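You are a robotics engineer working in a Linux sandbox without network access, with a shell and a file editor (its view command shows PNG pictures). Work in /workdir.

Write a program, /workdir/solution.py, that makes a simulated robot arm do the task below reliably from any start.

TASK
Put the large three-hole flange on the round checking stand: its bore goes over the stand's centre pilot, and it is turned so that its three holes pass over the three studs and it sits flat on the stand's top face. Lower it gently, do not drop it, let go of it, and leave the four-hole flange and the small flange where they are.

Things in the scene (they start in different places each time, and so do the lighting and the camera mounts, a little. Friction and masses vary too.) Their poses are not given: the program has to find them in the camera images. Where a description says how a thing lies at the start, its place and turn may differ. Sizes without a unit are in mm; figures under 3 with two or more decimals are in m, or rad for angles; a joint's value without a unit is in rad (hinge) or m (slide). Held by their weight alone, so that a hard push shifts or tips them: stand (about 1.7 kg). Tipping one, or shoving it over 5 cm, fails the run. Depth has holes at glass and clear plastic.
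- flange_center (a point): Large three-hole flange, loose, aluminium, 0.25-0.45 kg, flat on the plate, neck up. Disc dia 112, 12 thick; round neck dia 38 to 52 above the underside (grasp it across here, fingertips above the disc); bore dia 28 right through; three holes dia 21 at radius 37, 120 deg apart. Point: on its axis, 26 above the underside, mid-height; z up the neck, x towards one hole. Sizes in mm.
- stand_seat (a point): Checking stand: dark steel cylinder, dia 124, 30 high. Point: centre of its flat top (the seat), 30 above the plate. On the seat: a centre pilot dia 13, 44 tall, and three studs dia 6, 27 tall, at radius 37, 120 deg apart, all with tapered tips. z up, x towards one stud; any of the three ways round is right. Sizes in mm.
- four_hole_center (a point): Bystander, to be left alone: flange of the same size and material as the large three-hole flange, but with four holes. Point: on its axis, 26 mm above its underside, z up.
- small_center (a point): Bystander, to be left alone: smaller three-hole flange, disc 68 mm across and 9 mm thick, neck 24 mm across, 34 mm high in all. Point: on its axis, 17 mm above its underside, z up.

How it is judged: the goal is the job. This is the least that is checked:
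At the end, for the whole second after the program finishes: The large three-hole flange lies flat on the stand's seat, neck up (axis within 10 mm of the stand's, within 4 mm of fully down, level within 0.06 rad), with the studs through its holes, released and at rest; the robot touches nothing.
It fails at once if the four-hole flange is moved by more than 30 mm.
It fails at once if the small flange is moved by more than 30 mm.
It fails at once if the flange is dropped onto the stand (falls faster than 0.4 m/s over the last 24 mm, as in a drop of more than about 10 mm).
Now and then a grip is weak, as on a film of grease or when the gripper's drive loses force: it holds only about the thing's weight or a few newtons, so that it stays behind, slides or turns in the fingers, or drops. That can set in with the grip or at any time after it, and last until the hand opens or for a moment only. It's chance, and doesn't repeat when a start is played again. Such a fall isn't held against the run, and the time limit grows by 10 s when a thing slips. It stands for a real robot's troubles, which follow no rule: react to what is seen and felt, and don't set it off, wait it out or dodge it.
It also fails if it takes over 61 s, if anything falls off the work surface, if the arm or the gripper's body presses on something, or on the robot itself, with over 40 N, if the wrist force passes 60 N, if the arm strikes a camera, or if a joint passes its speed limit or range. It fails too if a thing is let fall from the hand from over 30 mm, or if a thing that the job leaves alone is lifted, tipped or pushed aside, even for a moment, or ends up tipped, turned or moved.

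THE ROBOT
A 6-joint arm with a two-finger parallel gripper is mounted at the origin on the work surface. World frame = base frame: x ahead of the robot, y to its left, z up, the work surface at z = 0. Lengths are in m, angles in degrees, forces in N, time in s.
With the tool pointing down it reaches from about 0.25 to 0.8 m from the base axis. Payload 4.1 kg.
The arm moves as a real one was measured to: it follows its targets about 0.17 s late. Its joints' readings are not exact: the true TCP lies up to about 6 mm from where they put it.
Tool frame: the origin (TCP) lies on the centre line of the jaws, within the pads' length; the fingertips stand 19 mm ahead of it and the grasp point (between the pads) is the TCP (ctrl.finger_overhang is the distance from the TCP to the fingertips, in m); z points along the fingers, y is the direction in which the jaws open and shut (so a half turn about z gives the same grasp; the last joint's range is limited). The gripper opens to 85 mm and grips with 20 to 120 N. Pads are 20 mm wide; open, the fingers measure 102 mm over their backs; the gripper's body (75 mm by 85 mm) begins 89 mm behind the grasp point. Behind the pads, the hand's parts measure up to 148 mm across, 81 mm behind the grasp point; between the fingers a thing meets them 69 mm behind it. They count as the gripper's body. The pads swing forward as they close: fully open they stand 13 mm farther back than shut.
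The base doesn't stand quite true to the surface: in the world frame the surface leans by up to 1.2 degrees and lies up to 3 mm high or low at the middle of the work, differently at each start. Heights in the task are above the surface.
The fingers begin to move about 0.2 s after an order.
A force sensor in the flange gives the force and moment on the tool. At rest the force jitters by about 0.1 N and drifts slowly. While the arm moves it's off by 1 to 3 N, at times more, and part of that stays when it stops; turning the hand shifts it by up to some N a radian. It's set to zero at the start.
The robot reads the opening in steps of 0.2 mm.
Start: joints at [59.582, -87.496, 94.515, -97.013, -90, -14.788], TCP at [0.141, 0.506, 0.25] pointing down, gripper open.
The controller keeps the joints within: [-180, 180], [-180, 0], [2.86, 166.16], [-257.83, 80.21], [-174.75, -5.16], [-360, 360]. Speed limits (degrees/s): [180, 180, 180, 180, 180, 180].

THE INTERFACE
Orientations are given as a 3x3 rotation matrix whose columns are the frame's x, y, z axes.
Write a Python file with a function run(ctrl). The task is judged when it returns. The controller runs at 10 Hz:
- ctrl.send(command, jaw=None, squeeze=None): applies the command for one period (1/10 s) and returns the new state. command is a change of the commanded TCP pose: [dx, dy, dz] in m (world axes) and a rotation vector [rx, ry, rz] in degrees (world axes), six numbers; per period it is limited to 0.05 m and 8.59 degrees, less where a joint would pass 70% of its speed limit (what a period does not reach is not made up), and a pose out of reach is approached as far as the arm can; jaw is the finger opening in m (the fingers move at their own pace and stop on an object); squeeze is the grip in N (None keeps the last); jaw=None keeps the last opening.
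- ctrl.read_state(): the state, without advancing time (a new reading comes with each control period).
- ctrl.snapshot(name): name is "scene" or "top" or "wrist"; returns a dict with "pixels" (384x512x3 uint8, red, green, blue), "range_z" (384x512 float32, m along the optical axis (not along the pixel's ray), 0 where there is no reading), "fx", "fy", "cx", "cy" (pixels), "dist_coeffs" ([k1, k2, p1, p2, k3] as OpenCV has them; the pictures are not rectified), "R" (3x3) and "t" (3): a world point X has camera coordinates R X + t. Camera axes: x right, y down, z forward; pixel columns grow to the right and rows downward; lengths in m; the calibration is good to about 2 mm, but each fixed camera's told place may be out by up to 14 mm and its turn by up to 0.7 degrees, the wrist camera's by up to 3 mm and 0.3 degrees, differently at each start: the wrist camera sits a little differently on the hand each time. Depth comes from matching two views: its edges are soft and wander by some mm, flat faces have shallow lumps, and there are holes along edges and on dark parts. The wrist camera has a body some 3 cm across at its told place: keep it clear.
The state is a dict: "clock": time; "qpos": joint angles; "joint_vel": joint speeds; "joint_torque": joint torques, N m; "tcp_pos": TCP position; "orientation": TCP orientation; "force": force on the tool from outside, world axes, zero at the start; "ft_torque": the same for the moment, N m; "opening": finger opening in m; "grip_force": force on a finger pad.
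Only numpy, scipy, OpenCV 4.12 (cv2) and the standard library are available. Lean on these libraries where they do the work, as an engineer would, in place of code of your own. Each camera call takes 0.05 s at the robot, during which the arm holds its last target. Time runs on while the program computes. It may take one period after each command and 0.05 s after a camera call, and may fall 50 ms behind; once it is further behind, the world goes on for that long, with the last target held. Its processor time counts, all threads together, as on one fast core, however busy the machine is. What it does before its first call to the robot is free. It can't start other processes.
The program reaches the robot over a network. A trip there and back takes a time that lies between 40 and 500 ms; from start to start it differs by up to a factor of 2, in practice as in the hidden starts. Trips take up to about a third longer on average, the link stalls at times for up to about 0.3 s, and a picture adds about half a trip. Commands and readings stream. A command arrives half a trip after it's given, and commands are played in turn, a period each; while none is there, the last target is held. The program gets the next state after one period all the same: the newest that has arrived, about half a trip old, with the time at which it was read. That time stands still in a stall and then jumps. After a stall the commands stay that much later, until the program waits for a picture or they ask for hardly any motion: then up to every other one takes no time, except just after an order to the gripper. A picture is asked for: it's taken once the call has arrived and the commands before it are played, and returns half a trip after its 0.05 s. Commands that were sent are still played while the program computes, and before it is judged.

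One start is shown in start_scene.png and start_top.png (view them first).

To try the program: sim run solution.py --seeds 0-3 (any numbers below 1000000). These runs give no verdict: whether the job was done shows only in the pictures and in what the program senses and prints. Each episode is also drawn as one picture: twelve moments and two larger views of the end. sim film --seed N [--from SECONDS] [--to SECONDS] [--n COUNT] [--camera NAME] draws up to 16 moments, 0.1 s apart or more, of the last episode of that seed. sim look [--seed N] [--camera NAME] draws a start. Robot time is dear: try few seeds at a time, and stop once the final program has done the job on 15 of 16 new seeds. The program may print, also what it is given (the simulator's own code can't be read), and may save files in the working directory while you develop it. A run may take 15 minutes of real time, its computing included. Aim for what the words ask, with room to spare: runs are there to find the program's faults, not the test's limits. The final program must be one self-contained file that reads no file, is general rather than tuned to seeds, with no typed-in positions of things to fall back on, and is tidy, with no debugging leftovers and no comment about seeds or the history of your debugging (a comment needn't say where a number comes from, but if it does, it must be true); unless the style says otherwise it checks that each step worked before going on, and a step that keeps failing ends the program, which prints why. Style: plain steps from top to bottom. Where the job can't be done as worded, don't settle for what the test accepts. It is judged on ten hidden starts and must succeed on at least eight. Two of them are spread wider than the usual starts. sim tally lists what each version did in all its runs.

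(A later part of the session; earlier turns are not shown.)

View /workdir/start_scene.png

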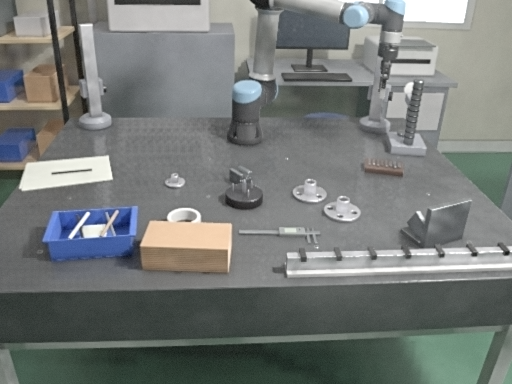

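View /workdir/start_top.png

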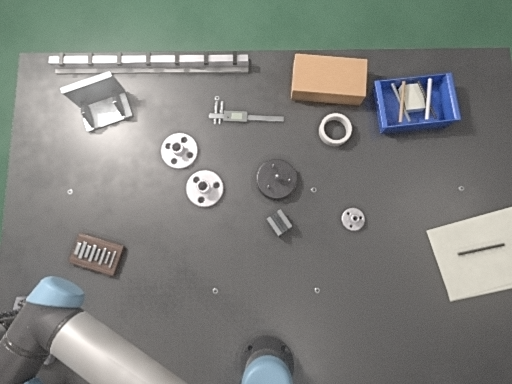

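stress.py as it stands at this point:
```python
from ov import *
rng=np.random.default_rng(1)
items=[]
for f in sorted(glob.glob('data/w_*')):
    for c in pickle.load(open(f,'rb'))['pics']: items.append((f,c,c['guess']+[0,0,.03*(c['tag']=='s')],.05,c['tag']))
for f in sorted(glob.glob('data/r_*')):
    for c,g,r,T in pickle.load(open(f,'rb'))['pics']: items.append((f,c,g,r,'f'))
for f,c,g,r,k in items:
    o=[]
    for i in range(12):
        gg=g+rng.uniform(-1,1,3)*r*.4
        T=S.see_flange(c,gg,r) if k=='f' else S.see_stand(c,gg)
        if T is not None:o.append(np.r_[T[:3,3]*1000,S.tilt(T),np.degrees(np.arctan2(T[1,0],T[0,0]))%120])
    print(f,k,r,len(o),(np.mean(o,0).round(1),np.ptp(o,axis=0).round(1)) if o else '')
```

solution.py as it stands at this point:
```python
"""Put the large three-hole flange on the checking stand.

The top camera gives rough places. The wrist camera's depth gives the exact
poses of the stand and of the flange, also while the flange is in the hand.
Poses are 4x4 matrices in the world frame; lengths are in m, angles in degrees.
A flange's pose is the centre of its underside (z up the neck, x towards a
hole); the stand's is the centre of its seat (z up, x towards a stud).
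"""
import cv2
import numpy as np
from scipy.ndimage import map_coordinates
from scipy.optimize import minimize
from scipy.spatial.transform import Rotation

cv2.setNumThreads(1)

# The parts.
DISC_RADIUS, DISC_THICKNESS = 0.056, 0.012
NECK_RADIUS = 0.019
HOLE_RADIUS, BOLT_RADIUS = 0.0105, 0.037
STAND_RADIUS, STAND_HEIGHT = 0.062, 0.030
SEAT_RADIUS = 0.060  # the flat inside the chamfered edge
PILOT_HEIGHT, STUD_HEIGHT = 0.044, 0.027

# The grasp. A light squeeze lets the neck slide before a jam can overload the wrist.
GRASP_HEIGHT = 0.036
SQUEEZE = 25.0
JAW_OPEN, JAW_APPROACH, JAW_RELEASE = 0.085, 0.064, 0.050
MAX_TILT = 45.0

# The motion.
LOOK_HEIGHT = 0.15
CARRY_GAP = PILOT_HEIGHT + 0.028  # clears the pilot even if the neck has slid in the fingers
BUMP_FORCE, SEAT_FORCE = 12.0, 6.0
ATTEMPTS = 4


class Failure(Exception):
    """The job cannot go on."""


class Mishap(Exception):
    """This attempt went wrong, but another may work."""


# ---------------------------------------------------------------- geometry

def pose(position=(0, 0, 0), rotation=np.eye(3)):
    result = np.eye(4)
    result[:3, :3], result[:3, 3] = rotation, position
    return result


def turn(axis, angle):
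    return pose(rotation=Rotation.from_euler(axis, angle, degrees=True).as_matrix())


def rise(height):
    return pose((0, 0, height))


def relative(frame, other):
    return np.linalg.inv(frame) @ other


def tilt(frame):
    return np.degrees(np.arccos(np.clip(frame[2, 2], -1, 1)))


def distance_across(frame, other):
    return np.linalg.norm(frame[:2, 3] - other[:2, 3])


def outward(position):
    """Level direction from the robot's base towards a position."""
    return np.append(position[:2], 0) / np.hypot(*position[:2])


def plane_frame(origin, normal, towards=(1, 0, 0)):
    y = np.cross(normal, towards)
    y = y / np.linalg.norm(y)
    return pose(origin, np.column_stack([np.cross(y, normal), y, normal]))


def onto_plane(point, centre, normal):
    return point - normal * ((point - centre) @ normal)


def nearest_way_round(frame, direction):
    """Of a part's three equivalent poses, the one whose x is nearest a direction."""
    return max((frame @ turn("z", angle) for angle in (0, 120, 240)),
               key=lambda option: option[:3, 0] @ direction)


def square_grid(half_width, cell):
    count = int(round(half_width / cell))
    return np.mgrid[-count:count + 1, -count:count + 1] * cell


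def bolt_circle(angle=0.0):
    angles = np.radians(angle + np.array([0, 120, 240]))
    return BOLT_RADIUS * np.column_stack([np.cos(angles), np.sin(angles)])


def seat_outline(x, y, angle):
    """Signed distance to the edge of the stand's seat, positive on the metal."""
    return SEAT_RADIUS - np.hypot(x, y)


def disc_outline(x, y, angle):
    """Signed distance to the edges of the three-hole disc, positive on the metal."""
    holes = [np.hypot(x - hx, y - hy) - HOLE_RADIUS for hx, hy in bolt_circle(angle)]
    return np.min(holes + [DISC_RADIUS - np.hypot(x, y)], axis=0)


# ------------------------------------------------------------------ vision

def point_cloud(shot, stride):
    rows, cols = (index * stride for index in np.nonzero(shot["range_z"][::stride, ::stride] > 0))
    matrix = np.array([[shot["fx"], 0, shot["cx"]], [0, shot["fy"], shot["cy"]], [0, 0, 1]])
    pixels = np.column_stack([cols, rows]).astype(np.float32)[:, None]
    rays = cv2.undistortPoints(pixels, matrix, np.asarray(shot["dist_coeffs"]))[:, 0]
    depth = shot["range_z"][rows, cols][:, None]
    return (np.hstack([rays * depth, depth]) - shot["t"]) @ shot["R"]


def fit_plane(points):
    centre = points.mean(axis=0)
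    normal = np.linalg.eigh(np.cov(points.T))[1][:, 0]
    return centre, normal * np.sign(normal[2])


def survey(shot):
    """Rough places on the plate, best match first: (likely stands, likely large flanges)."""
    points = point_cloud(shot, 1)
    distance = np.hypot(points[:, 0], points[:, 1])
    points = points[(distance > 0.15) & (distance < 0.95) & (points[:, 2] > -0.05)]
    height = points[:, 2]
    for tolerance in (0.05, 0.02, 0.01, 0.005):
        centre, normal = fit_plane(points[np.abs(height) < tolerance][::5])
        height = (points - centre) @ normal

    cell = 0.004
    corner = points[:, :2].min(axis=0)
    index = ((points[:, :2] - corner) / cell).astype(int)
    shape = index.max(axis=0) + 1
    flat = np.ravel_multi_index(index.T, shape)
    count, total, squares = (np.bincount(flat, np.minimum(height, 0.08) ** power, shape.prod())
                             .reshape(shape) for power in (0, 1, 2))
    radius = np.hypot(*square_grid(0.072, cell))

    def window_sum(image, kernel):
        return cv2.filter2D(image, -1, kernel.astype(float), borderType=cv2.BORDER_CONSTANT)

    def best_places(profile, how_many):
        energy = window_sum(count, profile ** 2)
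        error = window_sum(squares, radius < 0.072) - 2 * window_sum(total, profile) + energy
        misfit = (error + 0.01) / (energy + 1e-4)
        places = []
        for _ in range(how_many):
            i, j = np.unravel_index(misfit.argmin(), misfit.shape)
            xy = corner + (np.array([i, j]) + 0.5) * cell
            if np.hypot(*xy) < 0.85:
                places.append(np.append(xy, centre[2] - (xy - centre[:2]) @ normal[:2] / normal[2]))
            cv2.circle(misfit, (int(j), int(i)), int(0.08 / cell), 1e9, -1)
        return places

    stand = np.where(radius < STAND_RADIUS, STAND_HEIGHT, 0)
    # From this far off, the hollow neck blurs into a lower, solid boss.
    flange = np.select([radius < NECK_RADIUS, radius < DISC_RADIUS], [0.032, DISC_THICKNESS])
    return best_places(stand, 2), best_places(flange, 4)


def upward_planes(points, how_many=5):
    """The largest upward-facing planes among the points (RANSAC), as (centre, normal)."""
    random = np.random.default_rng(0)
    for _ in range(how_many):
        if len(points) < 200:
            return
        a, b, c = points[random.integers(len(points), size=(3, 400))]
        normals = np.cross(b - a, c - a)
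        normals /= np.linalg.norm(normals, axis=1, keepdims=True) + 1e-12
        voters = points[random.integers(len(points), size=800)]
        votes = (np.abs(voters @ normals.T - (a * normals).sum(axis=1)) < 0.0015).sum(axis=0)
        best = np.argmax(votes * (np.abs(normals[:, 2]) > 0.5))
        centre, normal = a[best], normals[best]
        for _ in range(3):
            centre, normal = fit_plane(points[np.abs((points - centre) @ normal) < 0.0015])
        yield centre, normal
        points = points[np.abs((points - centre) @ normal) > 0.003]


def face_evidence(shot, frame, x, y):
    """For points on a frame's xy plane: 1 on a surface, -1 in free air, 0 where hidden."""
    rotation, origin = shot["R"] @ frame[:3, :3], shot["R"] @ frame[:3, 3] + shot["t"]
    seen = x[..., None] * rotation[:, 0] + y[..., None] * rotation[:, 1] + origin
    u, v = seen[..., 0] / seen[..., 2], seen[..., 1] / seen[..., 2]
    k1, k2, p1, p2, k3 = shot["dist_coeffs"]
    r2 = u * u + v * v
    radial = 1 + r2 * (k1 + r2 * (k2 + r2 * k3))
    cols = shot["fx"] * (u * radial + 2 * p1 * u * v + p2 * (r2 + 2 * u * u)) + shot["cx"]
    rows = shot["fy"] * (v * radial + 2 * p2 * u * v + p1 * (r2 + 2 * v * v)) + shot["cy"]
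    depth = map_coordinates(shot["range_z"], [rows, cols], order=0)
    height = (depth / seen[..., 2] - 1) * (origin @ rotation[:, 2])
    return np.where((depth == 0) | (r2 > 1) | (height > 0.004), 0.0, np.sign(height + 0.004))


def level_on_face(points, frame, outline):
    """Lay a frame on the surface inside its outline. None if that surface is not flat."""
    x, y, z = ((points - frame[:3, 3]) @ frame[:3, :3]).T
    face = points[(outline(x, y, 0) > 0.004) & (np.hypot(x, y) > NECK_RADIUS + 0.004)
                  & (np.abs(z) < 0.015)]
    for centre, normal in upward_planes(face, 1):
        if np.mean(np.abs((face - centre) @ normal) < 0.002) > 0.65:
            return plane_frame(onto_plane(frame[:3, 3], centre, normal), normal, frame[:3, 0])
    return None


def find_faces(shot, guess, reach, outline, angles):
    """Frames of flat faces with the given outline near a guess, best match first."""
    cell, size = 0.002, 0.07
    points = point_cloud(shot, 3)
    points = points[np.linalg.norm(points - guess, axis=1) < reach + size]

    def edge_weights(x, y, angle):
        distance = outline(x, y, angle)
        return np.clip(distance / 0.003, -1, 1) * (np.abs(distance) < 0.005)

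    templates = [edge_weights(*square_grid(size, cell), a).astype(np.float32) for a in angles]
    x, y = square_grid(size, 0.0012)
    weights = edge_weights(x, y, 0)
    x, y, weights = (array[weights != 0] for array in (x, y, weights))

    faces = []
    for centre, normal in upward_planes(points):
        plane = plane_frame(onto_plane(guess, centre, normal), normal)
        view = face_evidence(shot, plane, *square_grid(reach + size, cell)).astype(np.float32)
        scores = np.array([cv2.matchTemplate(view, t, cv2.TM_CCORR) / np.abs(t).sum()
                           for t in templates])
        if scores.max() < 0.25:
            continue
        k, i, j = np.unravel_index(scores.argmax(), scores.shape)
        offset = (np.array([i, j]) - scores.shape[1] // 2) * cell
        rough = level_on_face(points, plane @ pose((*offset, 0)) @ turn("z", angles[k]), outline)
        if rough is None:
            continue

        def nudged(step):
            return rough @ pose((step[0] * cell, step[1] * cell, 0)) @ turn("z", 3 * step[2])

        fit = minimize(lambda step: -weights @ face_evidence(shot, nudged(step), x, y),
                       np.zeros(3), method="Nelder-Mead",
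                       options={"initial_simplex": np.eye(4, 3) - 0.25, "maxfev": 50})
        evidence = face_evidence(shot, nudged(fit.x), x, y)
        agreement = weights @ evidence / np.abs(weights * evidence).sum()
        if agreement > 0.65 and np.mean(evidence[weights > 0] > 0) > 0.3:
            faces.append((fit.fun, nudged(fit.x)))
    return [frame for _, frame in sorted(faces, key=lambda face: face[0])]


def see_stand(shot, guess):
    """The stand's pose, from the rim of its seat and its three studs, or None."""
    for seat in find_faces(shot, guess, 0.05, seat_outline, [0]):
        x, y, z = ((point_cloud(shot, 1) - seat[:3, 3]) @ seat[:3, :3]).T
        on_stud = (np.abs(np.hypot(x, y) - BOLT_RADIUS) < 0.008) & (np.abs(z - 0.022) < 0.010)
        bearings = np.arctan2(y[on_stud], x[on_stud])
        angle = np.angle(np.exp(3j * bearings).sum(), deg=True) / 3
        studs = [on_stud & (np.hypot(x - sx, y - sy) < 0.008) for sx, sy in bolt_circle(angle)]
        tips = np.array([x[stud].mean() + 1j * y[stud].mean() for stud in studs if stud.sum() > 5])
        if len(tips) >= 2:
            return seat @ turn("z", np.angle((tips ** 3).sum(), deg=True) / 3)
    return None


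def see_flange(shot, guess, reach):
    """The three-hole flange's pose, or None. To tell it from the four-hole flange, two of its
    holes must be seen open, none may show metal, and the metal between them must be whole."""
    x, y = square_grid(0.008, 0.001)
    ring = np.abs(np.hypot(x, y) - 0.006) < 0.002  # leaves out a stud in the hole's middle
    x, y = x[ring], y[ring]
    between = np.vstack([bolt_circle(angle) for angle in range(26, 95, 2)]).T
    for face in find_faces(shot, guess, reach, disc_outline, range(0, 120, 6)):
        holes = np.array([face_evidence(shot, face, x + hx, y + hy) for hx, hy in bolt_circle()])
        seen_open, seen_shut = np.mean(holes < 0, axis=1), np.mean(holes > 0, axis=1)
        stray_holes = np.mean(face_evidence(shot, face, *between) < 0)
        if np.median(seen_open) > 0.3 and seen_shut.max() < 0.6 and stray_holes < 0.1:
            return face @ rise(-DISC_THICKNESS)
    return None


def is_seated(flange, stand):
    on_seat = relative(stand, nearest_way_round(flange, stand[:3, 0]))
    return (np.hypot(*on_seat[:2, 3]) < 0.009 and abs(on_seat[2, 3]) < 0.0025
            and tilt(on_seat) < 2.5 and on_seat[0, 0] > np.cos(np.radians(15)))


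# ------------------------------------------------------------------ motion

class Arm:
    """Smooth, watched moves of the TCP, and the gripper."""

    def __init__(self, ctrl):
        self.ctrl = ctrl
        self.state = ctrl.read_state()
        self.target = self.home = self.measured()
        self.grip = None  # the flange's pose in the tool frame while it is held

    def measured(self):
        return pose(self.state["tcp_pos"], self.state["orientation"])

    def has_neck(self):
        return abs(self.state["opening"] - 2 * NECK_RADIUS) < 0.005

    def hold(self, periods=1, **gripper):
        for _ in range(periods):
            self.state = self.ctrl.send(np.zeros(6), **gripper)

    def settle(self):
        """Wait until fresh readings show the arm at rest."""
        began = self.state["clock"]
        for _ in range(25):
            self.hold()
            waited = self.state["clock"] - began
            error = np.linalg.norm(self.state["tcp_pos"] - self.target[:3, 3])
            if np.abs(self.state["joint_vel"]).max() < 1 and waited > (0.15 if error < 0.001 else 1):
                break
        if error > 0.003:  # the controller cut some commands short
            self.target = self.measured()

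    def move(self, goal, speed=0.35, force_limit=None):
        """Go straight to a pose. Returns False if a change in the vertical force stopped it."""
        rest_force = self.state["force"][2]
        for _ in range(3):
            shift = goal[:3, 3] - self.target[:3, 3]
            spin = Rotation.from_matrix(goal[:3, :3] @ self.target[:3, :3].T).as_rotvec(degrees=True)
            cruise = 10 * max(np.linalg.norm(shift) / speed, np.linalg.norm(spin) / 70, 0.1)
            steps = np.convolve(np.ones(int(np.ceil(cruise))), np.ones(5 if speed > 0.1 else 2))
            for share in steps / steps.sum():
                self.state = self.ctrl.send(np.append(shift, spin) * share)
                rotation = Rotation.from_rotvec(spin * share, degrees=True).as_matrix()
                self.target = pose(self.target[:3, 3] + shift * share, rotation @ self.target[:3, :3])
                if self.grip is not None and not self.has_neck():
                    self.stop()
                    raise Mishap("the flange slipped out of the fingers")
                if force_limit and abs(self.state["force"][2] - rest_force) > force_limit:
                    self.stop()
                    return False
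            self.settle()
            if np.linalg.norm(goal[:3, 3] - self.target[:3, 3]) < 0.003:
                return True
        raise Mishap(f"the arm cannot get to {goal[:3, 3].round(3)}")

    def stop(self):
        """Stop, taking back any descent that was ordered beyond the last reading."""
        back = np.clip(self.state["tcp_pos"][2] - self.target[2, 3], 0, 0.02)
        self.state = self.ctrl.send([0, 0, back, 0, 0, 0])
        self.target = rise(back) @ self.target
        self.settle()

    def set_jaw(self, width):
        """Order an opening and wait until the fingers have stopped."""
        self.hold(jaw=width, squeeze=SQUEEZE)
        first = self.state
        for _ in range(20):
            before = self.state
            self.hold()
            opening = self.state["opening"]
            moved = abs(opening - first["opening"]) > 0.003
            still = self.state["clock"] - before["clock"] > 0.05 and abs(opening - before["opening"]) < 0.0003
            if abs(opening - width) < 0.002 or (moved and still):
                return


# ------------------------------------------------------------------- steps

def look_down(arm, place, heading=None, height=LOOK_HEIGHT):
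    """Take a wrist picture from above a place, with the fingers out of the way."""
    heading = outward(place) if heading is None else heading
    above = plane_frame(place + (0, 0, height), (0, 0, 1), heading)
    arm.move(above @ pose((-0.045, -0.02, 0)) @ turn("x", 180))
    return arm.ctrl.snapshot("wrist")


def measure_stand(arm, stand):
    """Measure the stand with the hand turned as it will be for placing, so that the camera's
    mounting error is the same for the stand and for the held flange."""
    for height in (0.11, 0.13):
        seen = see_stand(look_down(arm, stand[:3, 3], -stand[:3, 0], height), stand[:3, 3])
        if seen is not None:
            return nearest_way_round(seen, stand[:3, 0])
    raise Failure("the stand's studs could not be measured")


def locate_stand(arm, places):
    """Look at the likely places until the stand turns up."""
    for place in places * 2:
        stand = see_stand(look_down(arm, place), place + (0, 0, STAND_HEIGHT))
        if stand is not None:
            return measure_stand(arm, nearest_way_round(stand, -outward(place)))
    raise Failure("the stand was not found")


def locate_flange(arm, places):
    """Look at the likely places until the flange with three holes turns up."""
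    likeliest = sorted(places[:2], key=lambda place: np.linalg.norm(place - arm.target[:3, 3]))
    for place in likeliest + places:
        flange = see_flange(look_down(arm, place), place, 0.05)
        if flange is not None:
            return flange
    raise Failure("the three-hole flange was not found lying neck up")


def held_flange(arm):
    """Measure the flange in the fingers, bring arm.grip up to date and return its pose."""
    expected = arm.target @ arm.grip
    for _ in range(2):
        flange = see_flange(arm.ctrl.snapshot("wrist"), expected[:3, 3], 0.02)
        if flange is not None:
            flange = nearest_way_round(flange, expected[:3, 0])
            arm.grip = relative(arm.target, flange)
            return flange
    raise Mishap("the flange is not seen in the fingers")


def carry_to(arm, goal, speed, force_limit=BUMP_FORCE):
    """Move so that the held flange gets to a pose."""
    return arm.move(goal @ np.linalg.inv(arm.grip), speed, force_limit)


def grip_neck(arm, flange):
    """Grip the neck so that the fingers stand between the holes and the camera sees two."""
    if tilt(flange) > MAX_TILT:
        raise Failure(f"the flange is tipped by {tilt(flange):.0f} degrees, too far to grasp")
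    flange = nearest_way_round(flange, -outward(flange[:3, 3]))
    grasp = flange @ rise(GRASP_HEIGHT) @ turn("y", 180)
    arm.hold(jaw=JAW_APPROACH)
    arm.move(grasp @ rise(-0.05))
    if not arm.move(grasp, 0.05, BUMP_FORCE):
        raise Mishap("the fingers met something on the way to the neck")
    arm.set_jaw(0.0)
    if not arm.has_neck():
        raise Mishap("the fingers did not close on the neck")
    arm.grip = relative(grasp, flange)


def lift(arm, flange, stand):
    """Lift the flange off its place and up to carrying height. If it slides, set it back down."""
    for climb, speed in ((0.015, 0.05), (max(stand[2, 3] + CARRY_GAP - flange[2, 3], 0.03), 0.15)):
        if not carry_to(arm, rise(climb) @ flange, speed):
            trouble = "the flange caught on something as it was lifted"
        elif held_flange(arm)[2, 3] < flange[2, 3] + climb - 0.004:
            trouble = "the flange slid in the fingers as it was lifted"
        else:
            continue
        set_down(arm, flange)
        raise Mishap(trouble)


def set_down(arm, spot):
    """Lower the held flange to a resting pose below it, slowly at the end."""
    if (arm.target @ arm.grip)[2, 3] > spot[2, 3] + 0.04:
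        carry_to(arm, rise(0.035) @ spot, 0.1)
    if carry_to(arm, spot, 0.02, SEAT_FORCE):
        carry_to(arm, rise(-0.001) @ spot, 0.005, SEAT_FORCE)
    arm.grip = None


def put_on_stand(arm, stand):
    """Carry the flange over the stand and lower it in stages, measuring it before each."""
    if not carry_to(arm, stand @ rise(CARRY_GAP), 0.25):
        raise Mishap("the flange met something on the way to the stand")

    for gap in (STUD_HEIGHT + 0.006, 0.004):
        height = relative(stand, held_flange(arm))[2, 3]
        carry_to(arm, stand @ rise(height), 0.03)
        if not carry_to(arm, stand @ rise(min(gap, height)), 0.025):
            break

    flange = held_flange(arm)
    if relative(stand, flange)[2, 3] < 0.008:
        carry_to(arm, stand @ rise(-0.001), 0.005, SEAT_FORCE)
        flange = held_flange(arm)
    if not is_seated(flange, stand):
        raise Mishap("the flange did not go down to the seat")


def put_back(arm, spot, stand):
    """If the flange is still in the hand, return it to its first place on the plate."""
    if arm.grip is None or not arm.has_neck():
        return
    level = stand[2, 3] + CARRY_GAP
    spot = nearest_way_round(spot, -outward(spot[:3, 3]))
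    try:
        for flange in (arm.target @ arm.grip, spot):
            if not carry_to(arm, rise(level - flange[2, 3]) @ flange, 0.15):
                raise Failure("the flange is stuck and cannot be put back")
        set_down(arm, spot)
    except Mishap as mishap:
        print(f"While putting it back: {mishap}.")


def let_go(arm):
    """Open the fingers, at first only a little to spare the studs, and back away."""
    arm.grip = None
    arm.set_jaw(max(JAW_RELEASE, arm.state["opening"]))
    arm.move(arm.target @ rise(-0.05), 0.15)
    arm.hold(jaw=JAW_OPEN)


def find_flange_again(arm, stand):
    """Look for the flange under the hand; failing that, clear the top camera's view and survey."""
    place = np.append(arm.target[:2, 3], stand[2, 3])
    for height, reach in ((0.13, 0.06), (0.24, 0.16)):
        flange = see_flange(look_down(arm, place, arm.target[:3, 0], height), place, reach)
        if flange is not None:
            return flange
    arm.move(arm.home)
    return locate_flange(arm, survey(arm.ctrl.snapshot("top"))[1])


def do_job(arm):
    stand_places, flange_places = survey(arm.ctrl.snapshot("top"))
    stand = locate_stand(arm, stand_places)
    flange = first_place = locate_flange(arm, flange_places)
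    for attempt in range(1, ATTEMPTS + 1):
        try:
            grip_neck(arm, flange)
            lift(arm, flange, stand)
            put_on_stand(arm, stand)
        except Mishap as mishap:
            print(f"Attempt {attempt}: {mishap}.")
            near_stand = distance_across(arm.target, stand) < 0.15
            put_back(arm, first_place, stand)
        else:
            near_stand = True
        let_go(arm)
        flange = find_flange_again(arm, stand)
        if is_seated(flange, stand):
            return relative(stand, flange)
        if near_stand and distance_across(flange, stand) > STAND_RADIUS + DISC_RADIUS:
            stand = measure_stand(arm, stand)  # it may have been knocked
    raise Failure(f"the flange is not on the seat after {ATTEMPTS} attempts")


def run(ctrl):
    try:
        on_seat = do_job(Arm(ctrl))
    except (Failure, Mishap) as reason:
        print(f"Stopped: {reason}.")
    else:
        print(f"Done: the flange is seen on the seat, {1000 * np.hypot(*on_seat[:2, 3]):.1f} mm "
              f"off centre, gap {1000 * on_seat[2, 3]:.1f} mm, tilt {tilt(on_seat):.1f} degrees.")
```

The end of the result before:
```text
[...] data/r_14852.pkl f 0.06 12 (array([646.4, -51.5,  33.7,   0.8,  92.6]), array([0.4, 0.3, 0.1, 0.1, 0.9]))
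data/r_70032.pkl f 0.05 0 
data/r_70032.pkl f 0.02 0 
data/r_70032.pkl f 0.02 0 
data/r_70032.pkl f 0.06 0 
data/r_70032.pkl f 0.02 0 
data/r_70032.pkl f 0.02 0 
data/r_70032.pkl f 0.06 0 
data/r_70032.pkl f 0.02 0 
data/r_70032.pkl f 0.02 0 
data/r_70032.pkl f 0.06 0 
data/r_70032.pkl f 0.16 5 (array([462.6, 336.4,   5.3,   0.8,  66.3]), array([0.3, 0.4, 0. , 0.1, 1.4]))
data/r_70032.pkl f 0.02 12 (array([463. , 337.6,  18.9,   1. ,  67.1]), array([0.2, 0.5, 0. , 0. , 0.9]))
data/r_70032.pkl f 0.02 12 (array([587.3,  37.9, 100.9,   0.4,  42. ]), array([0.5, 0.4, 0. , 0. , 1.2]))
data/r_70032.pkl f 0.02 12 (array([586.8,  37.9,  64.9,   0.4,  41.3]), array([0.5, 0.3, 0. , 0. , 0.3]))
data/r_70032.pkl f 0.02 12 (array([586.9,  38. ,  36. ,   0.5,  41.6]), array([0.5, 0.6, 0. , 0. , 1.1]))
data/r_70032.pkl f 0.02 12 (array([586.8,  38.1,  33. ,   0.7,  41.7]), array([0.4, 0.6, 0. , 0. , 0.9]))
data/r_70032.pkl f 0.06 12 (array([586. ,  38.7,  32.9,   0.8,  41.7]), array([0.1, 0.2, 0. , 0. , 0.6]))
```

```bash
cd /workdir; cat > ed.py <<'E'
s=open('solution.py').read()
def between(a,b,new):
    global s
    i=s.index(a);j=s.index(b,i);s=s[:i]+new+s[j:]
def rep(a,b):
    global s
    assert a in s,a
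    s=s.replace(a,b)
def save(): open('solution.py','w').write(s)
E
python3 - <<'E'
from ed import *
between('def find_faces','def see_stand','''def edge_weights(outline, x, y, angle):
    """Template of an outline: positive just inside its edges, negative just outside."""
    distance = outline(x, y, angle)
    return np.clip(distance / 0.003, -1, 1) * (np.abs(distance) < 0.005)


def rough_faces(shot, points, guess, reach, outline, angles):
    """Frames where an outline's template fits best, up to two on each plane near a guess."""
    cell = 0.002
    templates = [edge_weights(outline, *square_grid(FACE_WINDOW, cell), angle).astype(np.float32)
                 for angle in angles]
    for centre, normal in upward_planes(points, 7):
        plane = plane_frame(onto_plane(guess, centre, normal), normal)
        view = face_evidence(shot, plane, *square_grid(reach + FACE_WINDOW, cell))
        scores = np.array([cv2.matchTemplate(view.astype(np.float32), template, cv2.TM_CCORR)
                           / np.abs(template).sum() for template in templates])
        x, y = (np.indices(scores.shape[1:]) - scores.shape[1] // 2) * cell
        for _ in range(2):
            k, i, j = np.unravel_index(scores.argmax(), scores.shape)
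            if scores[k, i, j] < 0.25:
                break
            yield plane @ pose((x[i, j], y[i, j], 0)) @ turn("z", angles[k])
            scores[:, np.hypot(x - x[i, j], y - y[i, j]) < DISC_RADIUS] = 0


def find_faces(shot, guess, reach, outline, angles):
    """Frames of flat faces with the given outline near a guess, best match first."""
    points = point_cloud(shot, 3)
    points = points[np.linalg.norm(points - guess, axis=1) < reach + FACE_WINDOW]
    x, y = square_grid(FACE_WINDOW, 0.0012)
    weights = edge_weights(outline, x, y, 0)
    x, y, weights = (array[weights != 0] for array in (x, y, weights))

    def nudged(step, frame):
        return frame @ pose((0.002 * step[0], 0.002 * step[1], 0)) @ turn("z", 3 * step[2])

    def misfit(step, frame):
        return -weights @ face_evidence(shot, nudged(step, frame), x, y)

    faces = []
    for rough in rough_faces(shot, points, guess, reach, outline, angles):
        rough = level_on_face(points, rough, outline)
        if rough is None:
            continue
        fit = minimize(misfit, np.zeros(3), args=(rough,), method="Nelder-Mead",
                       options={"initial_simplex": np.eye(4, 3) - 0.25, "maxfev": 50})
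        face = nudged(fit.x, rough)
        evidence = face_evidence(shot, face, x, y)
        agrees = weights @ evidence > 0.65 * np.abs(weights * evidence).sum()
        if agrees and np.mean(evidence[weights > 0] > 0) > 0.3:
            faces.append((fit.fun, face))
    return [face for _, face in sorted(faces, key=lambda found: found[0])]


''')
rep("def upward_planes(points, how_many=5)","def upward_planes(points, how_many)")
rep("""        for _ in range(3):
            centre, normal = fit_plane(points[np.abs((points - centre) @ normal) < 0.0015])""","""        for _ in range(4):
            centre, normal = fit_plane(points[np.abs((points - centre) @ normal) < 0.002])""")
rep("PILOT_HEIGHT, STUD_HEIGHT = 0.044, 0.027\n","PILOT_HEIGHT, STUD_HEIGHT = 0.044, 0.027\nFACE_WINDOW = 0.07  # half width of a square that holds the disc or the seat\n")
save()
E
python3 stress.py | awk '{print $1,$2,$3,$4}' | uniq -c; cat solution.py wrap.txt > dev.py; sim run dev.py --seeds 1,3,4,5 || sim run dev.py --seeds 3-5
```

```text
      1 data/w_14852.pkl f 0.05 0
      1 data/w_14852.pkl f 0.05 12
      3 data/w_14852.pkl s 0.05 12
      1 data/w_26604.pkl f 0.05 0
      1 data/w_26604.pkl f 0.05 12
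      3 data/w_26604.pkl s 0.05 12
      1 data/w_53961.pkl f 0.05 12
      1 data/w_53961.pkl f 0.05 0
      3 data/w_53961.pkl s 0.05 12
      1 data/w_70032.pkl f 0.05 12
      1 data/w_70032.pkl f 0.05 0
      3 data/w_70032.pkl s 0.05 12
      1 data/r_14852.pkl f 0.05 12
      1 data/r_14852.pkl f 0.02 12
      1 data/r_14852.pkl f 0.06 12
      5 data/r_14852.pkl f 0.02 12
      1 data/r_14852.pkl f 0.06 12
      1 data/r_70032.pkl f 0.05 0
      2 data/r_70032.pkl f 0.02 0
      1 data/r_70032.pkl f 0.06 0
      2 data/r_70032.pkl f 0.02 0
      1 data/r_70032.pkl f 0.06 0
      2 data/r_70032.pkl f 0.02 0
      1 data/r_70032.pkl f 0.06 0
      1 data/r_70032.pkl f 0.16 8
      5 data/r_70032.pkl f 0.02 12
      1 data/r_70032.pkl f 0.06 12
seed 1: ran (31.89 s, 0.73 s of it while the program computed)
  peaks (forces smoothed over 0.04 s; joint_speed as a share of its limit): {'wrist_N': 9.16, 'joint_speed': 0.51}
  printed:
    4.6 stand [586.8  38.   32.9]
    6.5 see 0.05 None
    8.2 see 0.05 (array([461.8, 335.7,   4.5]), np.float64(0.7))
    15.0 held [ 1.9 -1.1 36.4] [ 0.2 -0.1 -1.3] on stand [ 211.7 -240.8  -15.5] [ -0.3   0.1 -94. ] F [-6.3  9.8 -3.6] open 36.2 grip 25
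    16.8 held [ 1.8 -0.9 36.4] [ 0.3 -0.1 -1.1] on stand [ 214.  -242.5   70.4] [ -0.    0.1 -95.6] F [-6.4  9.8 -3.5] open 36.2 grip 25
    19.5 held [ 1.1 -0.8 36.4] [ 0.2 -0.3 -0.8] on stand [ 0.7  0.1 72. ] [-0.  -0.2 -0.3] F [-8.3  1.3 -3.4] open 36.2 grip 25
    22.5 held [ 1.6 -1.2 36.4] [ 0.2 -0.2 -1.4] on stand [-0.6 -0.4 33. ] [0.  0.1 0.6] F [-8.1  1.8 -3.1] open 36.2 grip 25
    25.0 held [ 1.1 -1.  36.4] [ 0.3 -0.2 -1.2] on stand [0.6 0.2 4. ] [-0.  -0.  -0.2] F [-8.1  1.8 -3.4] open 36.2 grip 25
    26.7 held [ 1.8 -1.4 35.3] [ 0.4 -0.2 -1.5] on stand [-0.7 -0.3  0.1] [-0.2 -0.   0.2] F [-9.8  1.6  6.7] open 36.2 grip 26
    30.1 see 0.06 (array([586.9,  38.5,  32.8]), np.float64(0.8))
    Done: the flange is seen on the seat, 0.5 mm off centre, gap -0.1 mm, tilt 0.0 degrees.
    id 70032
seed 3: ran (33.45 s, 0.61 s of it while the program computed)
  peaks (forces smoothed over 0.04 s; joint_speed as a share of its limit): {'wrist_N': 7.64, 'joint_speed': 0.37}
  printed:
    5.0 stand [ 599.  -107.5   34.5]
    6.9 see 0.05 None
    9.6 see 0.05 (array([647.2, 210.1,   8.1]), np.float64(1.4))
    16.5 held [ 1.2  1.7 36.8] [-0.2 -0.2 -1.6] on stand [ 118.9 -296.5  -16.5] [  0.3  -0.5 -51.8] F [-1.8 -3.  -4.2] open 36.2 grip 25
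    18.4 held [ 1.2  1.6 36.9] [-0.2 -0.1 -1.2] on stand [ 116.6 -300.3   67.7] [  0.2  -0.2 -53.8] F [-1.4 -3.1 -4.1] open 36.2 grip 25
    21.1 held [ 1.1  1.3 36.7] [-0.2 -0.2 -1.5] on stand [ 0.1 -0.3 72.2] [-0.  -0.2  0.4] F [-0.2 -2.9 -4.3] open 36.2 grip 25
    24.1 held [ 0.7  1.2 36.7] [-0.2 -0.1 -1.5] on stand [ 0.4 -0.1 33. ] [-0.   0.1 -0.1] F [-0.3 -2.6 -3.9] open 36.2 grip 25
    26.5 held [ 0.9  1.4 36.7] [-0.1 -0.2 -1.9] on stand [-0.1  0.2  4. ] [-0.  -0.   0.5] F [-0.2 -2.6 -3.8] open 36.2 grip 25
    28.3 held [ 1.2  1.6 35.7] [-0.2 -0.4 -2.4] on stand [-0.4  0.2  0. ] [ 0.1 -0.2  0.5] F [-2.1 -2.8  4.9] open 36.2 grip 26
    31.6 see 0.06 (array([ 598.7, -106.7,   34.7]), np.float64(1.5))
    Done: the flange is seen on the seat, 0.8 mm off centre, gap 0.1 mm, tilt 0.1 degrees.
    id 53961
seed 4: ran (32.71 s, 0.55 s of it while the program computed)
  peaks (forces smoothed over 0.04 s; joint_speed as a share of its limit): {'wrist_N': 13.78, 'joint_speed': 0.47}
  printed:
    5.4 stand [610.6 -75.4  32.6]
    7.6 see 0.05 (array([550.8, 223. ,   1.9]), np.float64(0.6))
    14.1 held [ 1.3  1.5 35.8] [-0.1  0.  -1.8] on stand [ -92.7 -289.4  -14.2] [  -0.1   -0.3 -128.2] F [ 7.1  5.2 -3.2] open 36.4 grip 25
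    16.0 held [ 1.1  1.6 35.9] [-0.2  0.1 -0.5] on stand [ -93.8 -289.5   73.3] [  -0.1   -0.2 -131.2] F [ 7.   5.  -3.2] open 36.4 grip 25
    19.3 held [ 1.1  1.3 35.8] [-0.1 -0.1 -0.9] on stand [-0.  -0.3 72. ] [-0.1 -0.2  0.4] F [-0.4  3.3 -2.9] open 36.4 grip 25
    22.3 held [ 1.1  1.2 35.8] [ 0.  -0.  -0.9] on stand [-0.  -0.1 33. ] [-0.1  0.1 -0. ] F [-0.3  3.5 -2.9] open 36.4 grip 25
    24.8 held [ 1.1  1.3 35.8] [-0.1 -0.1 -1.2] on stand [-0.   0.1  4. ] [ 0.1 -0.   0.3] F [-0.3  3.4 -2.7] open 36.4 grip 25
    27.4 held [ 1.5  1.9 34.3] [-0.  -0.  -0.5] on stand [-0.4  0.5  0.5] [-0.1  0.  -0.6] F [-3.4  4.5 13.8] open 36.4 grip 27
    30.9 see 0.06 (array([609.9, -75.4,  32.5]), np.float64(0.6))
    Done: the flange is seen on the seat, 0.7 mm off centre, gap -0.1 mm, tilt 0.1 degrees.
    id 26604
seed 5: ran (31.95 s, 0.68 s of it while the program computed)
  peaks (forces smoothed over 0.04 s; joint_speed as a share of its limit): {'wrist_N': 14.88, 'joint_speed': 0.37}
  printed:
    4.9 stand [561.5 -58.3  29.5]
    7.0 see 0.05 (array([ 366.6, -249.4,   -4.7]), np.float64(0.8))
    14.1 held [ 2.7  2.2 35.9] [-0.   0.1 -0.6] on stand [132.4 242.9 -15.6] [  0.3   0.2 -86.8] F [ 2.5 -6.8 -2.8] open 36.4 grip 25
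    16.0 held [ 2.4  2.3 36. ] [-0.1  0.2 -0.7] on stand [130.8 238.2  75.4] [  0.2   0.2 -87.3] F [ 2.2 -6.8 -2.7] open 36.4 grip 25
    18.6 held [ 2.4  2.  36. ] [ 0.1  0.1 -0.1] on stand [ 0.  -0.3 71.9] [-0.1 -0.  -0.6] F [ 4.4 -2.5 -2.4] open 36.4 grip 25
    21.7 held [ 2.6  1.9 35.9] [-0.   0.1  0. ] on stand [-0.2 -0.1 33.1] [ 0.1 -0.1 -0.2] F [ 4.5 -2.4 -2.5] open 36.4 grip 25
    24.2 held [ 2.4  2.3 36. ] [-0.   0.1  0.1] on stand [0.1 0.4 3.9] [ 0.  0. -0.] F [ 4.1 -2.7 -2.3] open 36.4 grip 25
    26.8 held [ 3.7  2.2 34.6] [-0.   0.3 -0.5] on stand [-1.3 -0.2  0.4] [-0.   0.2  0.6] F [ 0.8 -2.1 14.8] open 36.4 grip 27
    30.1 see 0.06 (array([561.4, -57.8,  29.6]), np.float64(0.9))
    Done: the flange is seen on the seat, 0.4 mm off centre, gap 0.1 mm, tilt 0.2 degrees.
    id 81532
seed 1 drawn, picture: /workdir/pics/film_13_1.png
seed 3 drawn, picture: /workdir/pics/film_13_3.png
seed 4 drawn, picture: /workdir/pics/film_13_4.png
seed 5 drawn, picture: /workdir/pics/film_13_5.png
4 run
```

```bash
cd /workdir; cat > tr.py <<'E'
import sys,pickle,numpy as np
np.set_printoptions(precision=1,suppress=True,linewidth=160)
d=pickle.load(open(f'data/r_{sys.argv[1]}.pkl','rb'))
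for c,s in d['log']:
    if float(sys.argv[2])<s['clock']<float(sys.argv[3]): print('%.2f'%s['clock'],c[:3]*1000,s['tcp_pos']*1000,s['force'],'%.1f %.0f v%.1f'%(s['opening']*1000,s['grip_force'],abs(s['joint_vel']).max()))
E
python3 tr.py 81532 7 14.2; python3 tr.py 81532 24 28.5
```

```text
7.38 [0. 0. 0.] [ 316.3 -241.9  137.6] [ 4.7 -3.3  0.1] 85.4 0 v0.1
7.47 [ 1.3 -0.2 -1.4] [ 316.3 -241.9  137.6] [ 4.6 -3.3 -0.3] 85.4 0 v0.1
7.57 [ 2.5 -0.4 -2.8] [ 316.3 -241.9  137.6] [ 4.6 -3.4 -0.1] 85.4 0 v0.0
7.67 [ 3.8 -0.7 -4.2] [ 316.5 -242.   137.4] [ 4.3 -3.1 -0.4] 83.0 0 v4.6
7.77 [ 5.  -0.9 -5.6] [ 317.5 -242.2  136.3] [ 4.7 -3.1  0. ] 68.3 0 v13.2
7.87 [ 6.3 -1.1 -7. ] [ 319.6 -242.6  134. ] [ 4.4 -3.4  0.1] 64.1 0 v23.6
7.96 [ 6.3 -1.1 -7. ] [ 322.5 -243.1  130.8] [ 4.3 -2.8 -0. ] 64.1 0 v33.7
8.07 [ 6.3 -1.1 -7. ] [ 327.3 -244.   125.4] [ 4.9 -2.8  0.4] 64.1 0 v45.6
8.18 [ 6.3 -1.1 -7. ] [ 333.4 -245.   118.6] [ 4.4 -2.7  0.2] 64.1 0 v52.6
8.26 [ 5.  -0.9 -5.6] [ 338.4 -245.9  113. ] [ 4.8 -1.2  0.1] 64.1 0 v54.8
8.35 [ 3.8 -0.7 -4.2] [ 344.1 -246.9  106.6] [ 4.6 -1.6  0.2] 64.1 0 v55.7
8.47 [ 2.5 -0.4 -2.8] [ 351.2 -248.1   98.7] [ 4.6 -1.2  0.2] 64.1 0 v51.6
8.56 [ 1.3 -0.2 -1.4] [ 356.1 -248.9   93.1] [ 4.7 -0.1 -0.4] 64.1 0 v43.7
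8.66 [0. 0. 0.] [ 360.4 -249.6   88.2] [ 3.7 -0.9 -0.1] 64.1 0 v33.4
8.78 [0. 0. 0.] [ 363.9 -250.2   84.3] [ 4.2 -0.9  0.2] 64.1 0 v20.9
8.88 [0. 0. 0.] [ 365.6 -250.4   82.4] [ 3.6 -0.9  0.6] 64.1 0 v9.7
8.97 [0. 0. 0.] [ 366.2 -250.5   81.7] [ 3.3 -1.   0.2] 64.1 0 v3.9
9.07 [0. 0. 0.] [ 366.5 -250.6   81.4] [ 3.1 -0.9  0.1] 64.1 0 v1.3
9.18 [0. 0. 0.] [ 366.6 -250.6   81.3] [ 3.4 -0.6  0.1] 64.1 0 v0.4
9.27 [ 0.   0.  -2.5] [ 366.6 -250.6   81.3] [ 3.5 -0.6  0.4] 64.1 0 v0.2
9.36 [ 0.   0.1 -5. ] [ 366.6 -250.6   81.3] [ 3.5 -0.7  0.3] 64.1 0 v0.1
9.45 [ 0.   0.1 -5. ] [ 366.6 -250.7   81.1] [ 3.1 -0.9  0.3] 64.1 0 v1.5
9.57 [ 0.   0.1 -5. ] [ 366.7 -250.7   79. ] [ 3.3 -0.9  0.6] 64.1 0 v5.2
9.67 [ 0.   0.1 -5. ] [ 366.6 -250.6   75.2] [ 3.6 -1.   0.7] 64.1 0 v7.5
9.76 [ 0.   0.1 -5. ] [ 366.7 -250.5   71.1] [ 3.7 -0.9  0.7] 64.1 0 v8.4
9.87 [ 0.   0.1 -5. ] [ 366.7 -250.5   65.8] [ 3.3 -0.6  0.6] 64.1 0 v8.7
9.97 [ 0.   0.1 -5. ] [ 366.7 -250.4   60.9] [ 3.3 -1.  -0. ] 64.1 0 v8.9
10.07 [ 0.   0.1 -5. ] [ 366.7 -250.3   55.5] [ 3.3 -1.2  0.3] 64.1 0 v9.0
10.16 [ 0.   0.1 -5. ] [ 366.7 -250.3   51.3] [ 3.4 -0.9  0.2] 64.1 0 v9.1
10.28 [ 0.   0.  -2.5] [ 366.7 -250.2   45.5] [ 3.3 -1.1 -0.4] 64.1 0 v9.0
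10.38 [0. 0. 0.] [ 366.7 -250.1   40.5] [ 3.2 -1.1  0.2] 64.1 0 v9.2
10.47 [0. 0. 0.] [ 366.6 -250.    36. ] [ 3.4 -0.6  0.2] 64.1 0 v7.1
10.57 [0. 0. 0.] [ 366.6 -249.9   33. ] [ 3.3 -0.9 -0.3] 64.1 0 v3.4
10.68 [0. 0. 0.] [ 366.6 -249.9   31.8] [ 3.3 -1.   0.2] 64.1 0 v1.3
10.76 [0. 0. 0.] [ 366.6 -249.9   31.5] [ 3.6 -1.   0.5] 64.1 0 v0.7
10.87 [0. 0. 0.] [ 366.6 -249.9   31.3] [ 3.4 -0.9  0.3] 64.1 0 v0.3
10.96 [0. 0. 0.] [ 366.6 -249.9   31.3] [ 3.4 -0.9  0.6] 64.1 0 v0.1
11.07 [0. 0. 0.] [ 366.6 -249.9   31.3] [ 3.2 -0.9  0.2] 64.1 0 v0.1
11.17 [0. 0. 0.] [ 366.6 -249.9   31.3] [ 3.4 -0.8  0.4] 61.5 0 v0.1
11.27 [0. 0. 0.] [ 366.6 -249.9   31.3] [ 3.5 -1.   0.2] 46.8 0 v0.1
11.35 [0. 0. 0.] [ 366.7 -250.1   31.5] [ 3.9 -1.   4.9] 36.4 25 v0.6
11.47 [0. 0. 0.] [ 366.8 -250.1   31.5] [ 3.  -0.6  4.4] 36.4 25 v0.1
11.57 [0.  0.  0.4] [ 366.8 -250.1   31.5] [ 3.3 -0.8  4.4] 36.4 25 v0.1
11.66 [0.  0.  0.8] [ 366.8 -250.1   31.5] [ 3.2 -0.9  4.5] 36.4 25 v0.1
11.78 [0.  0.  0.8] [ 366.8 -250.1   31.6] [ 3.3 -1.3  1.9] 36.4 25 v15.0
11.87 [0.  0.  0.8] [ 366.6 -249.9   31.6] [ 3.6 -1.5 -2. ] 36.4 25 v39.4
11.97 [0.  0.  0.8] [ 366.5 -249.8   32.1] [ 3.4 -1.1 -1.8] 36.4 25 v56.1
12.07 [0.  0.  0.8] [ 366.5 -249.8   32.9] [ 4.  -0.7 -3. ] 36.4 25 v63.0
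12.16 [0.  0.  0.8] [ 366.5 -249.8   33.6] [ 4.1 -1.9 -2. ] 36.4 25 v64.9
12.27 [0.  0.  0.8] [ 366.5 -249.8   34.5] [ 4.9 -1.6 -2. ] 36.4 25 v65.8
12.36 [0.  0.  0.8] [ 366.5 -249.8   35.3] [ 4.7 -2.2 -2.6] 36.4 25 v66.1
12.46 [0.  0.  0.8] [ 366.5 -249.8   36.1] [ 4.7 -2.7 -2.7] 36.4 25 v66.1
12.56 [0.  0.  0.8] [ 366.5 -249.8   36.9] [ 4.2 -3.2 -3.1] 36.4 25 v66.2
12.68 [0.  0.  0.8] [ 366.5 -249.8   37.9] [ 4.8 -3.9 -2.9] 36.4 25 v66.2
12.76 [0.  0.  0.8] [ 366.5 -249.8   38.6] [ 5.  -3.6 -2.7] 36.4 25 v66.1
12.87 [0.  0.  0.8] [ 366.5 -249.8   39.5] [ 4.8 -4.1 -2.8] 36.4 25 v66.1
12.96 [0.  0.  0.8] [ 366.5 -249.8   40.3] [ 4.4 -5.5 -3. ] 36.4 25 v66.2
13.07 [0.  0.  0.8] [ 366.5 -249.8   41.2] [ 4.2 -5.3 -2.8] 36.4 25 v66.1
13.17 [0.  0.  0.8] [ 366.5 -249.8   42. ] [ 3.6 -4.9 -3.4] 36.4 25 v66.2
13.27 [0.  0.  0.8] [ 366.5 -249.8   42.8] [ 3.1 -5.5 -3.5] 36.4 25 v66.2
13.36 [0.  0.  0.4] [ 366.5 -249.8   43.6] [ 3.4 -5.6 -3. ] 36.4 25 v66.2
13.47 [0. 0. 0.] [ 366.5 -249.8   44.5] [ 3.  -6.2 -2.3] 36.4 25 v66.2
13.57 [0. 0. 0.] [ 366.5 -249.8   45.3] [ 2.2 -6.3 -1.9] 36.4 25 v52.5
13.68 [0. 0. 0.] [ 366.5 -249.8   45.8] [ 2.4 -6.8 -2.9] 36.4 25 v24.8
13.76 [0. 0. 0.] [ 366.5 -249.8   46. ] [ 2.8 -6.9 -2.8] 36.4 25 v11.0
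13.88 [0. 0. 0.] [ 366.5 -249.8   46.1] [ 2.5 -6.8 -3. ] 36.4 25 v3.2
13.96 [0. 0. 0.] [ 366.5 -249.8   46.1] [ 2.6 -6.5 -2.7] 36.4 25 v1.4
14.07 [0. 0. 0.] [ 366.5 -249.8   46.1] [ 2.5 -6.8 -2.8] 36.4 25 v0.5
24.10 [0. 0. 0.] [559.4 -56.3  70. ] [ 4.3 -2.7 -2.6] 36.4 25 v1.3
24.20 [0. 0. 0.] [559.4 -56.3  69.5] [ 4.1 -2.7 -2.3] 36.4 25 v0.4
24.66 [ 0.   0.  -0.2] [559.4 -56.3  69.2] [ 4.2 -2.6 -2.4] 36.4 25 v0.1
24.77 [ 0.   0.  -0.5] [559.4 -56.3  69.2] [ 4.1 -2.5 -2.3] 36.4 25 v0.1
24.86 [ 0.   0.  -0.5] [559.4 -56.3  69.2] [ 4.  -2.9 -2.4] 36.4 25 v0.3
24.97 [ 0.   0.  -0.5] [559.5 -56.3  69. ] [ 4.4 -2.5 -2.3] 36.4 25 v0.5
25.07 [ 0.   0.  -0.5] [559.5 -56.3  68.6] [ 4.4 -2.8 -2.3] 36.4 25 v0.6
25.15 [ 0.   0.  -0.5] [559.5 -56.2  68.2] [ 4.4 -2.8 -2.5] 36.4 25 v0.6
25.27 [ 0.   0.  -0.5] [559.5 -56.2  67.7] [ 4.4 -2.5 -2.3] 36.4 25 v0.6
25.36 [ 0.   0.  -0.5] [559.5 -56.1  67.2] [ 4.7 -2.5 -2.3] 36.4 25 v0.7
25.43 [ 0.   0.  -0.5] [559.6 -56.1  66.9] [ 4.6 -2.7 -2.3] 36.4 25 v0.7
25.56 [ 0.   0.  -0.5] [559.6 -56.1  66.2] [ 4.5 -2.4 -2.3] 36.4 25 v0.7
25.67 [ 0.   0.  -0.2] [559.7 -56.   65.8] [ 3.8 -2.3  1.7] 36.4 26 v0.9
25.77 [0. 0. 0.] [559.9 -56.1  65.7] [ 2.6 -2.2  7.1] 36.4 26 v0.7
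25.85 [0. 0. 0.] [560.1 -56.1  65.6] [ 1.8 -2.3 10.8] 36.4 26 v0.6
25.96 [0. 0. 0.] [560.3 -56.2  65.6] [ 1.2 -2.1 13.5] 36.4 27 v0.3
26.06 [0. 0. 0.] [560.4 -56.2  65.6] [ 0.8 -2.1 14.5] 36.4 27 v0.2
26.17 [0. 0. 0.] [560.4 -56.2  65.6] [ 0.7 -2.  14.5] 36.4 27 v0.1
26.26 [0. 0. 0.] [560.4 -56.2  65.6] [ 0.8 -2.2 14.8] 36.4 27 v0.1
26.36 [0. 0. 0.] [560.4 -56.2  65.6] [ 1.  -1.8 14.5] 36.4 27 v0.1
26.46 [0. 0. 0.] [560.4 -56.2  65.6] [ 0.8 -1.9 14.8] 36.4 27 v0.1
26.56 [0. 0. 0.] [560.4 -56.2  65.6] [ 0.8 -2.2 14.8] 36.4 27 v0.1
26.66 [0. 0. 0.] [560.4 -56.2  65.6] [ 0.9 -2.2 14.8] 36.4 27 v0.2
26.75 [0. 0. 0.] [560.4 -56.2  65.6] [ 0.8 -2.1 14.8] 36.4 27 v0.1
27.24 [0. 0. 0.] [560.4 -56.2  65.6] [ 1.1 -2.1 14.7] 36.4 27 v0.1
27.32 [0. 0. 0.] [560.4 -56.2  65.6] [ 0.8 -2.1 14.5] 36.4 27 v0.1
27.43 [0. 0. 0.] [560.4 -56.2  65.6] [ 1.2 -2.  14.7] 36.4 27 v0.1
27.52 [0. 0. 0.] [560.1 -56.1  65.1] [ 4.3 -2.3  0.2] 41.0 0 v0.8
27.64 [0. 0. 0.] [559.9 -56.   64.6] [ 4.2 -2.3  0.1] 49.9 0 v0.1
27.74 [ 0.  -0.   2.5] [559.9 -56.   64.5] [ 4.5 -2.6  0.1] 49.9 0 v0.0
27.82 [ 0.  -0.1  5. ] [559.9 -55.9  64.5] [ 4.4 -2.4  0.1] 49.9 0 v0.1
27.93 [ 0.  -0.1  7.5] [559.8 -56.   65. ] [ 4.5 -2.2 -0.2] 49.9 0 v1.8
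28.02 [ 0.  -0.2 10. ] [559.8 -56.   66.7] [ 4.5 -2.5  0.2] 49.9 0 v4.4
28.12 [ 0.  -0.2 10. ] [559.8 -56.1  70.8] [ 4.2 -2.3 -0.3] 49.9 0 v7.6
28.23 [ 0.  -0.1  7.5] [559.8 -56.2  78.6] [ 4.8 -2.5 -0.5] 49.9 0 v11.7
28.33 [ 0.  -0.1  5. ] [559.9 -56.4  87.4] [ 4.8 -2.5  0.3] 49.9 0 v13.7
28.43 [ 0.  -0.   2.5] [560.  -56.6  95.8] [ 5.2 -2.9 -0.1] 49.9 0 v12.7
```

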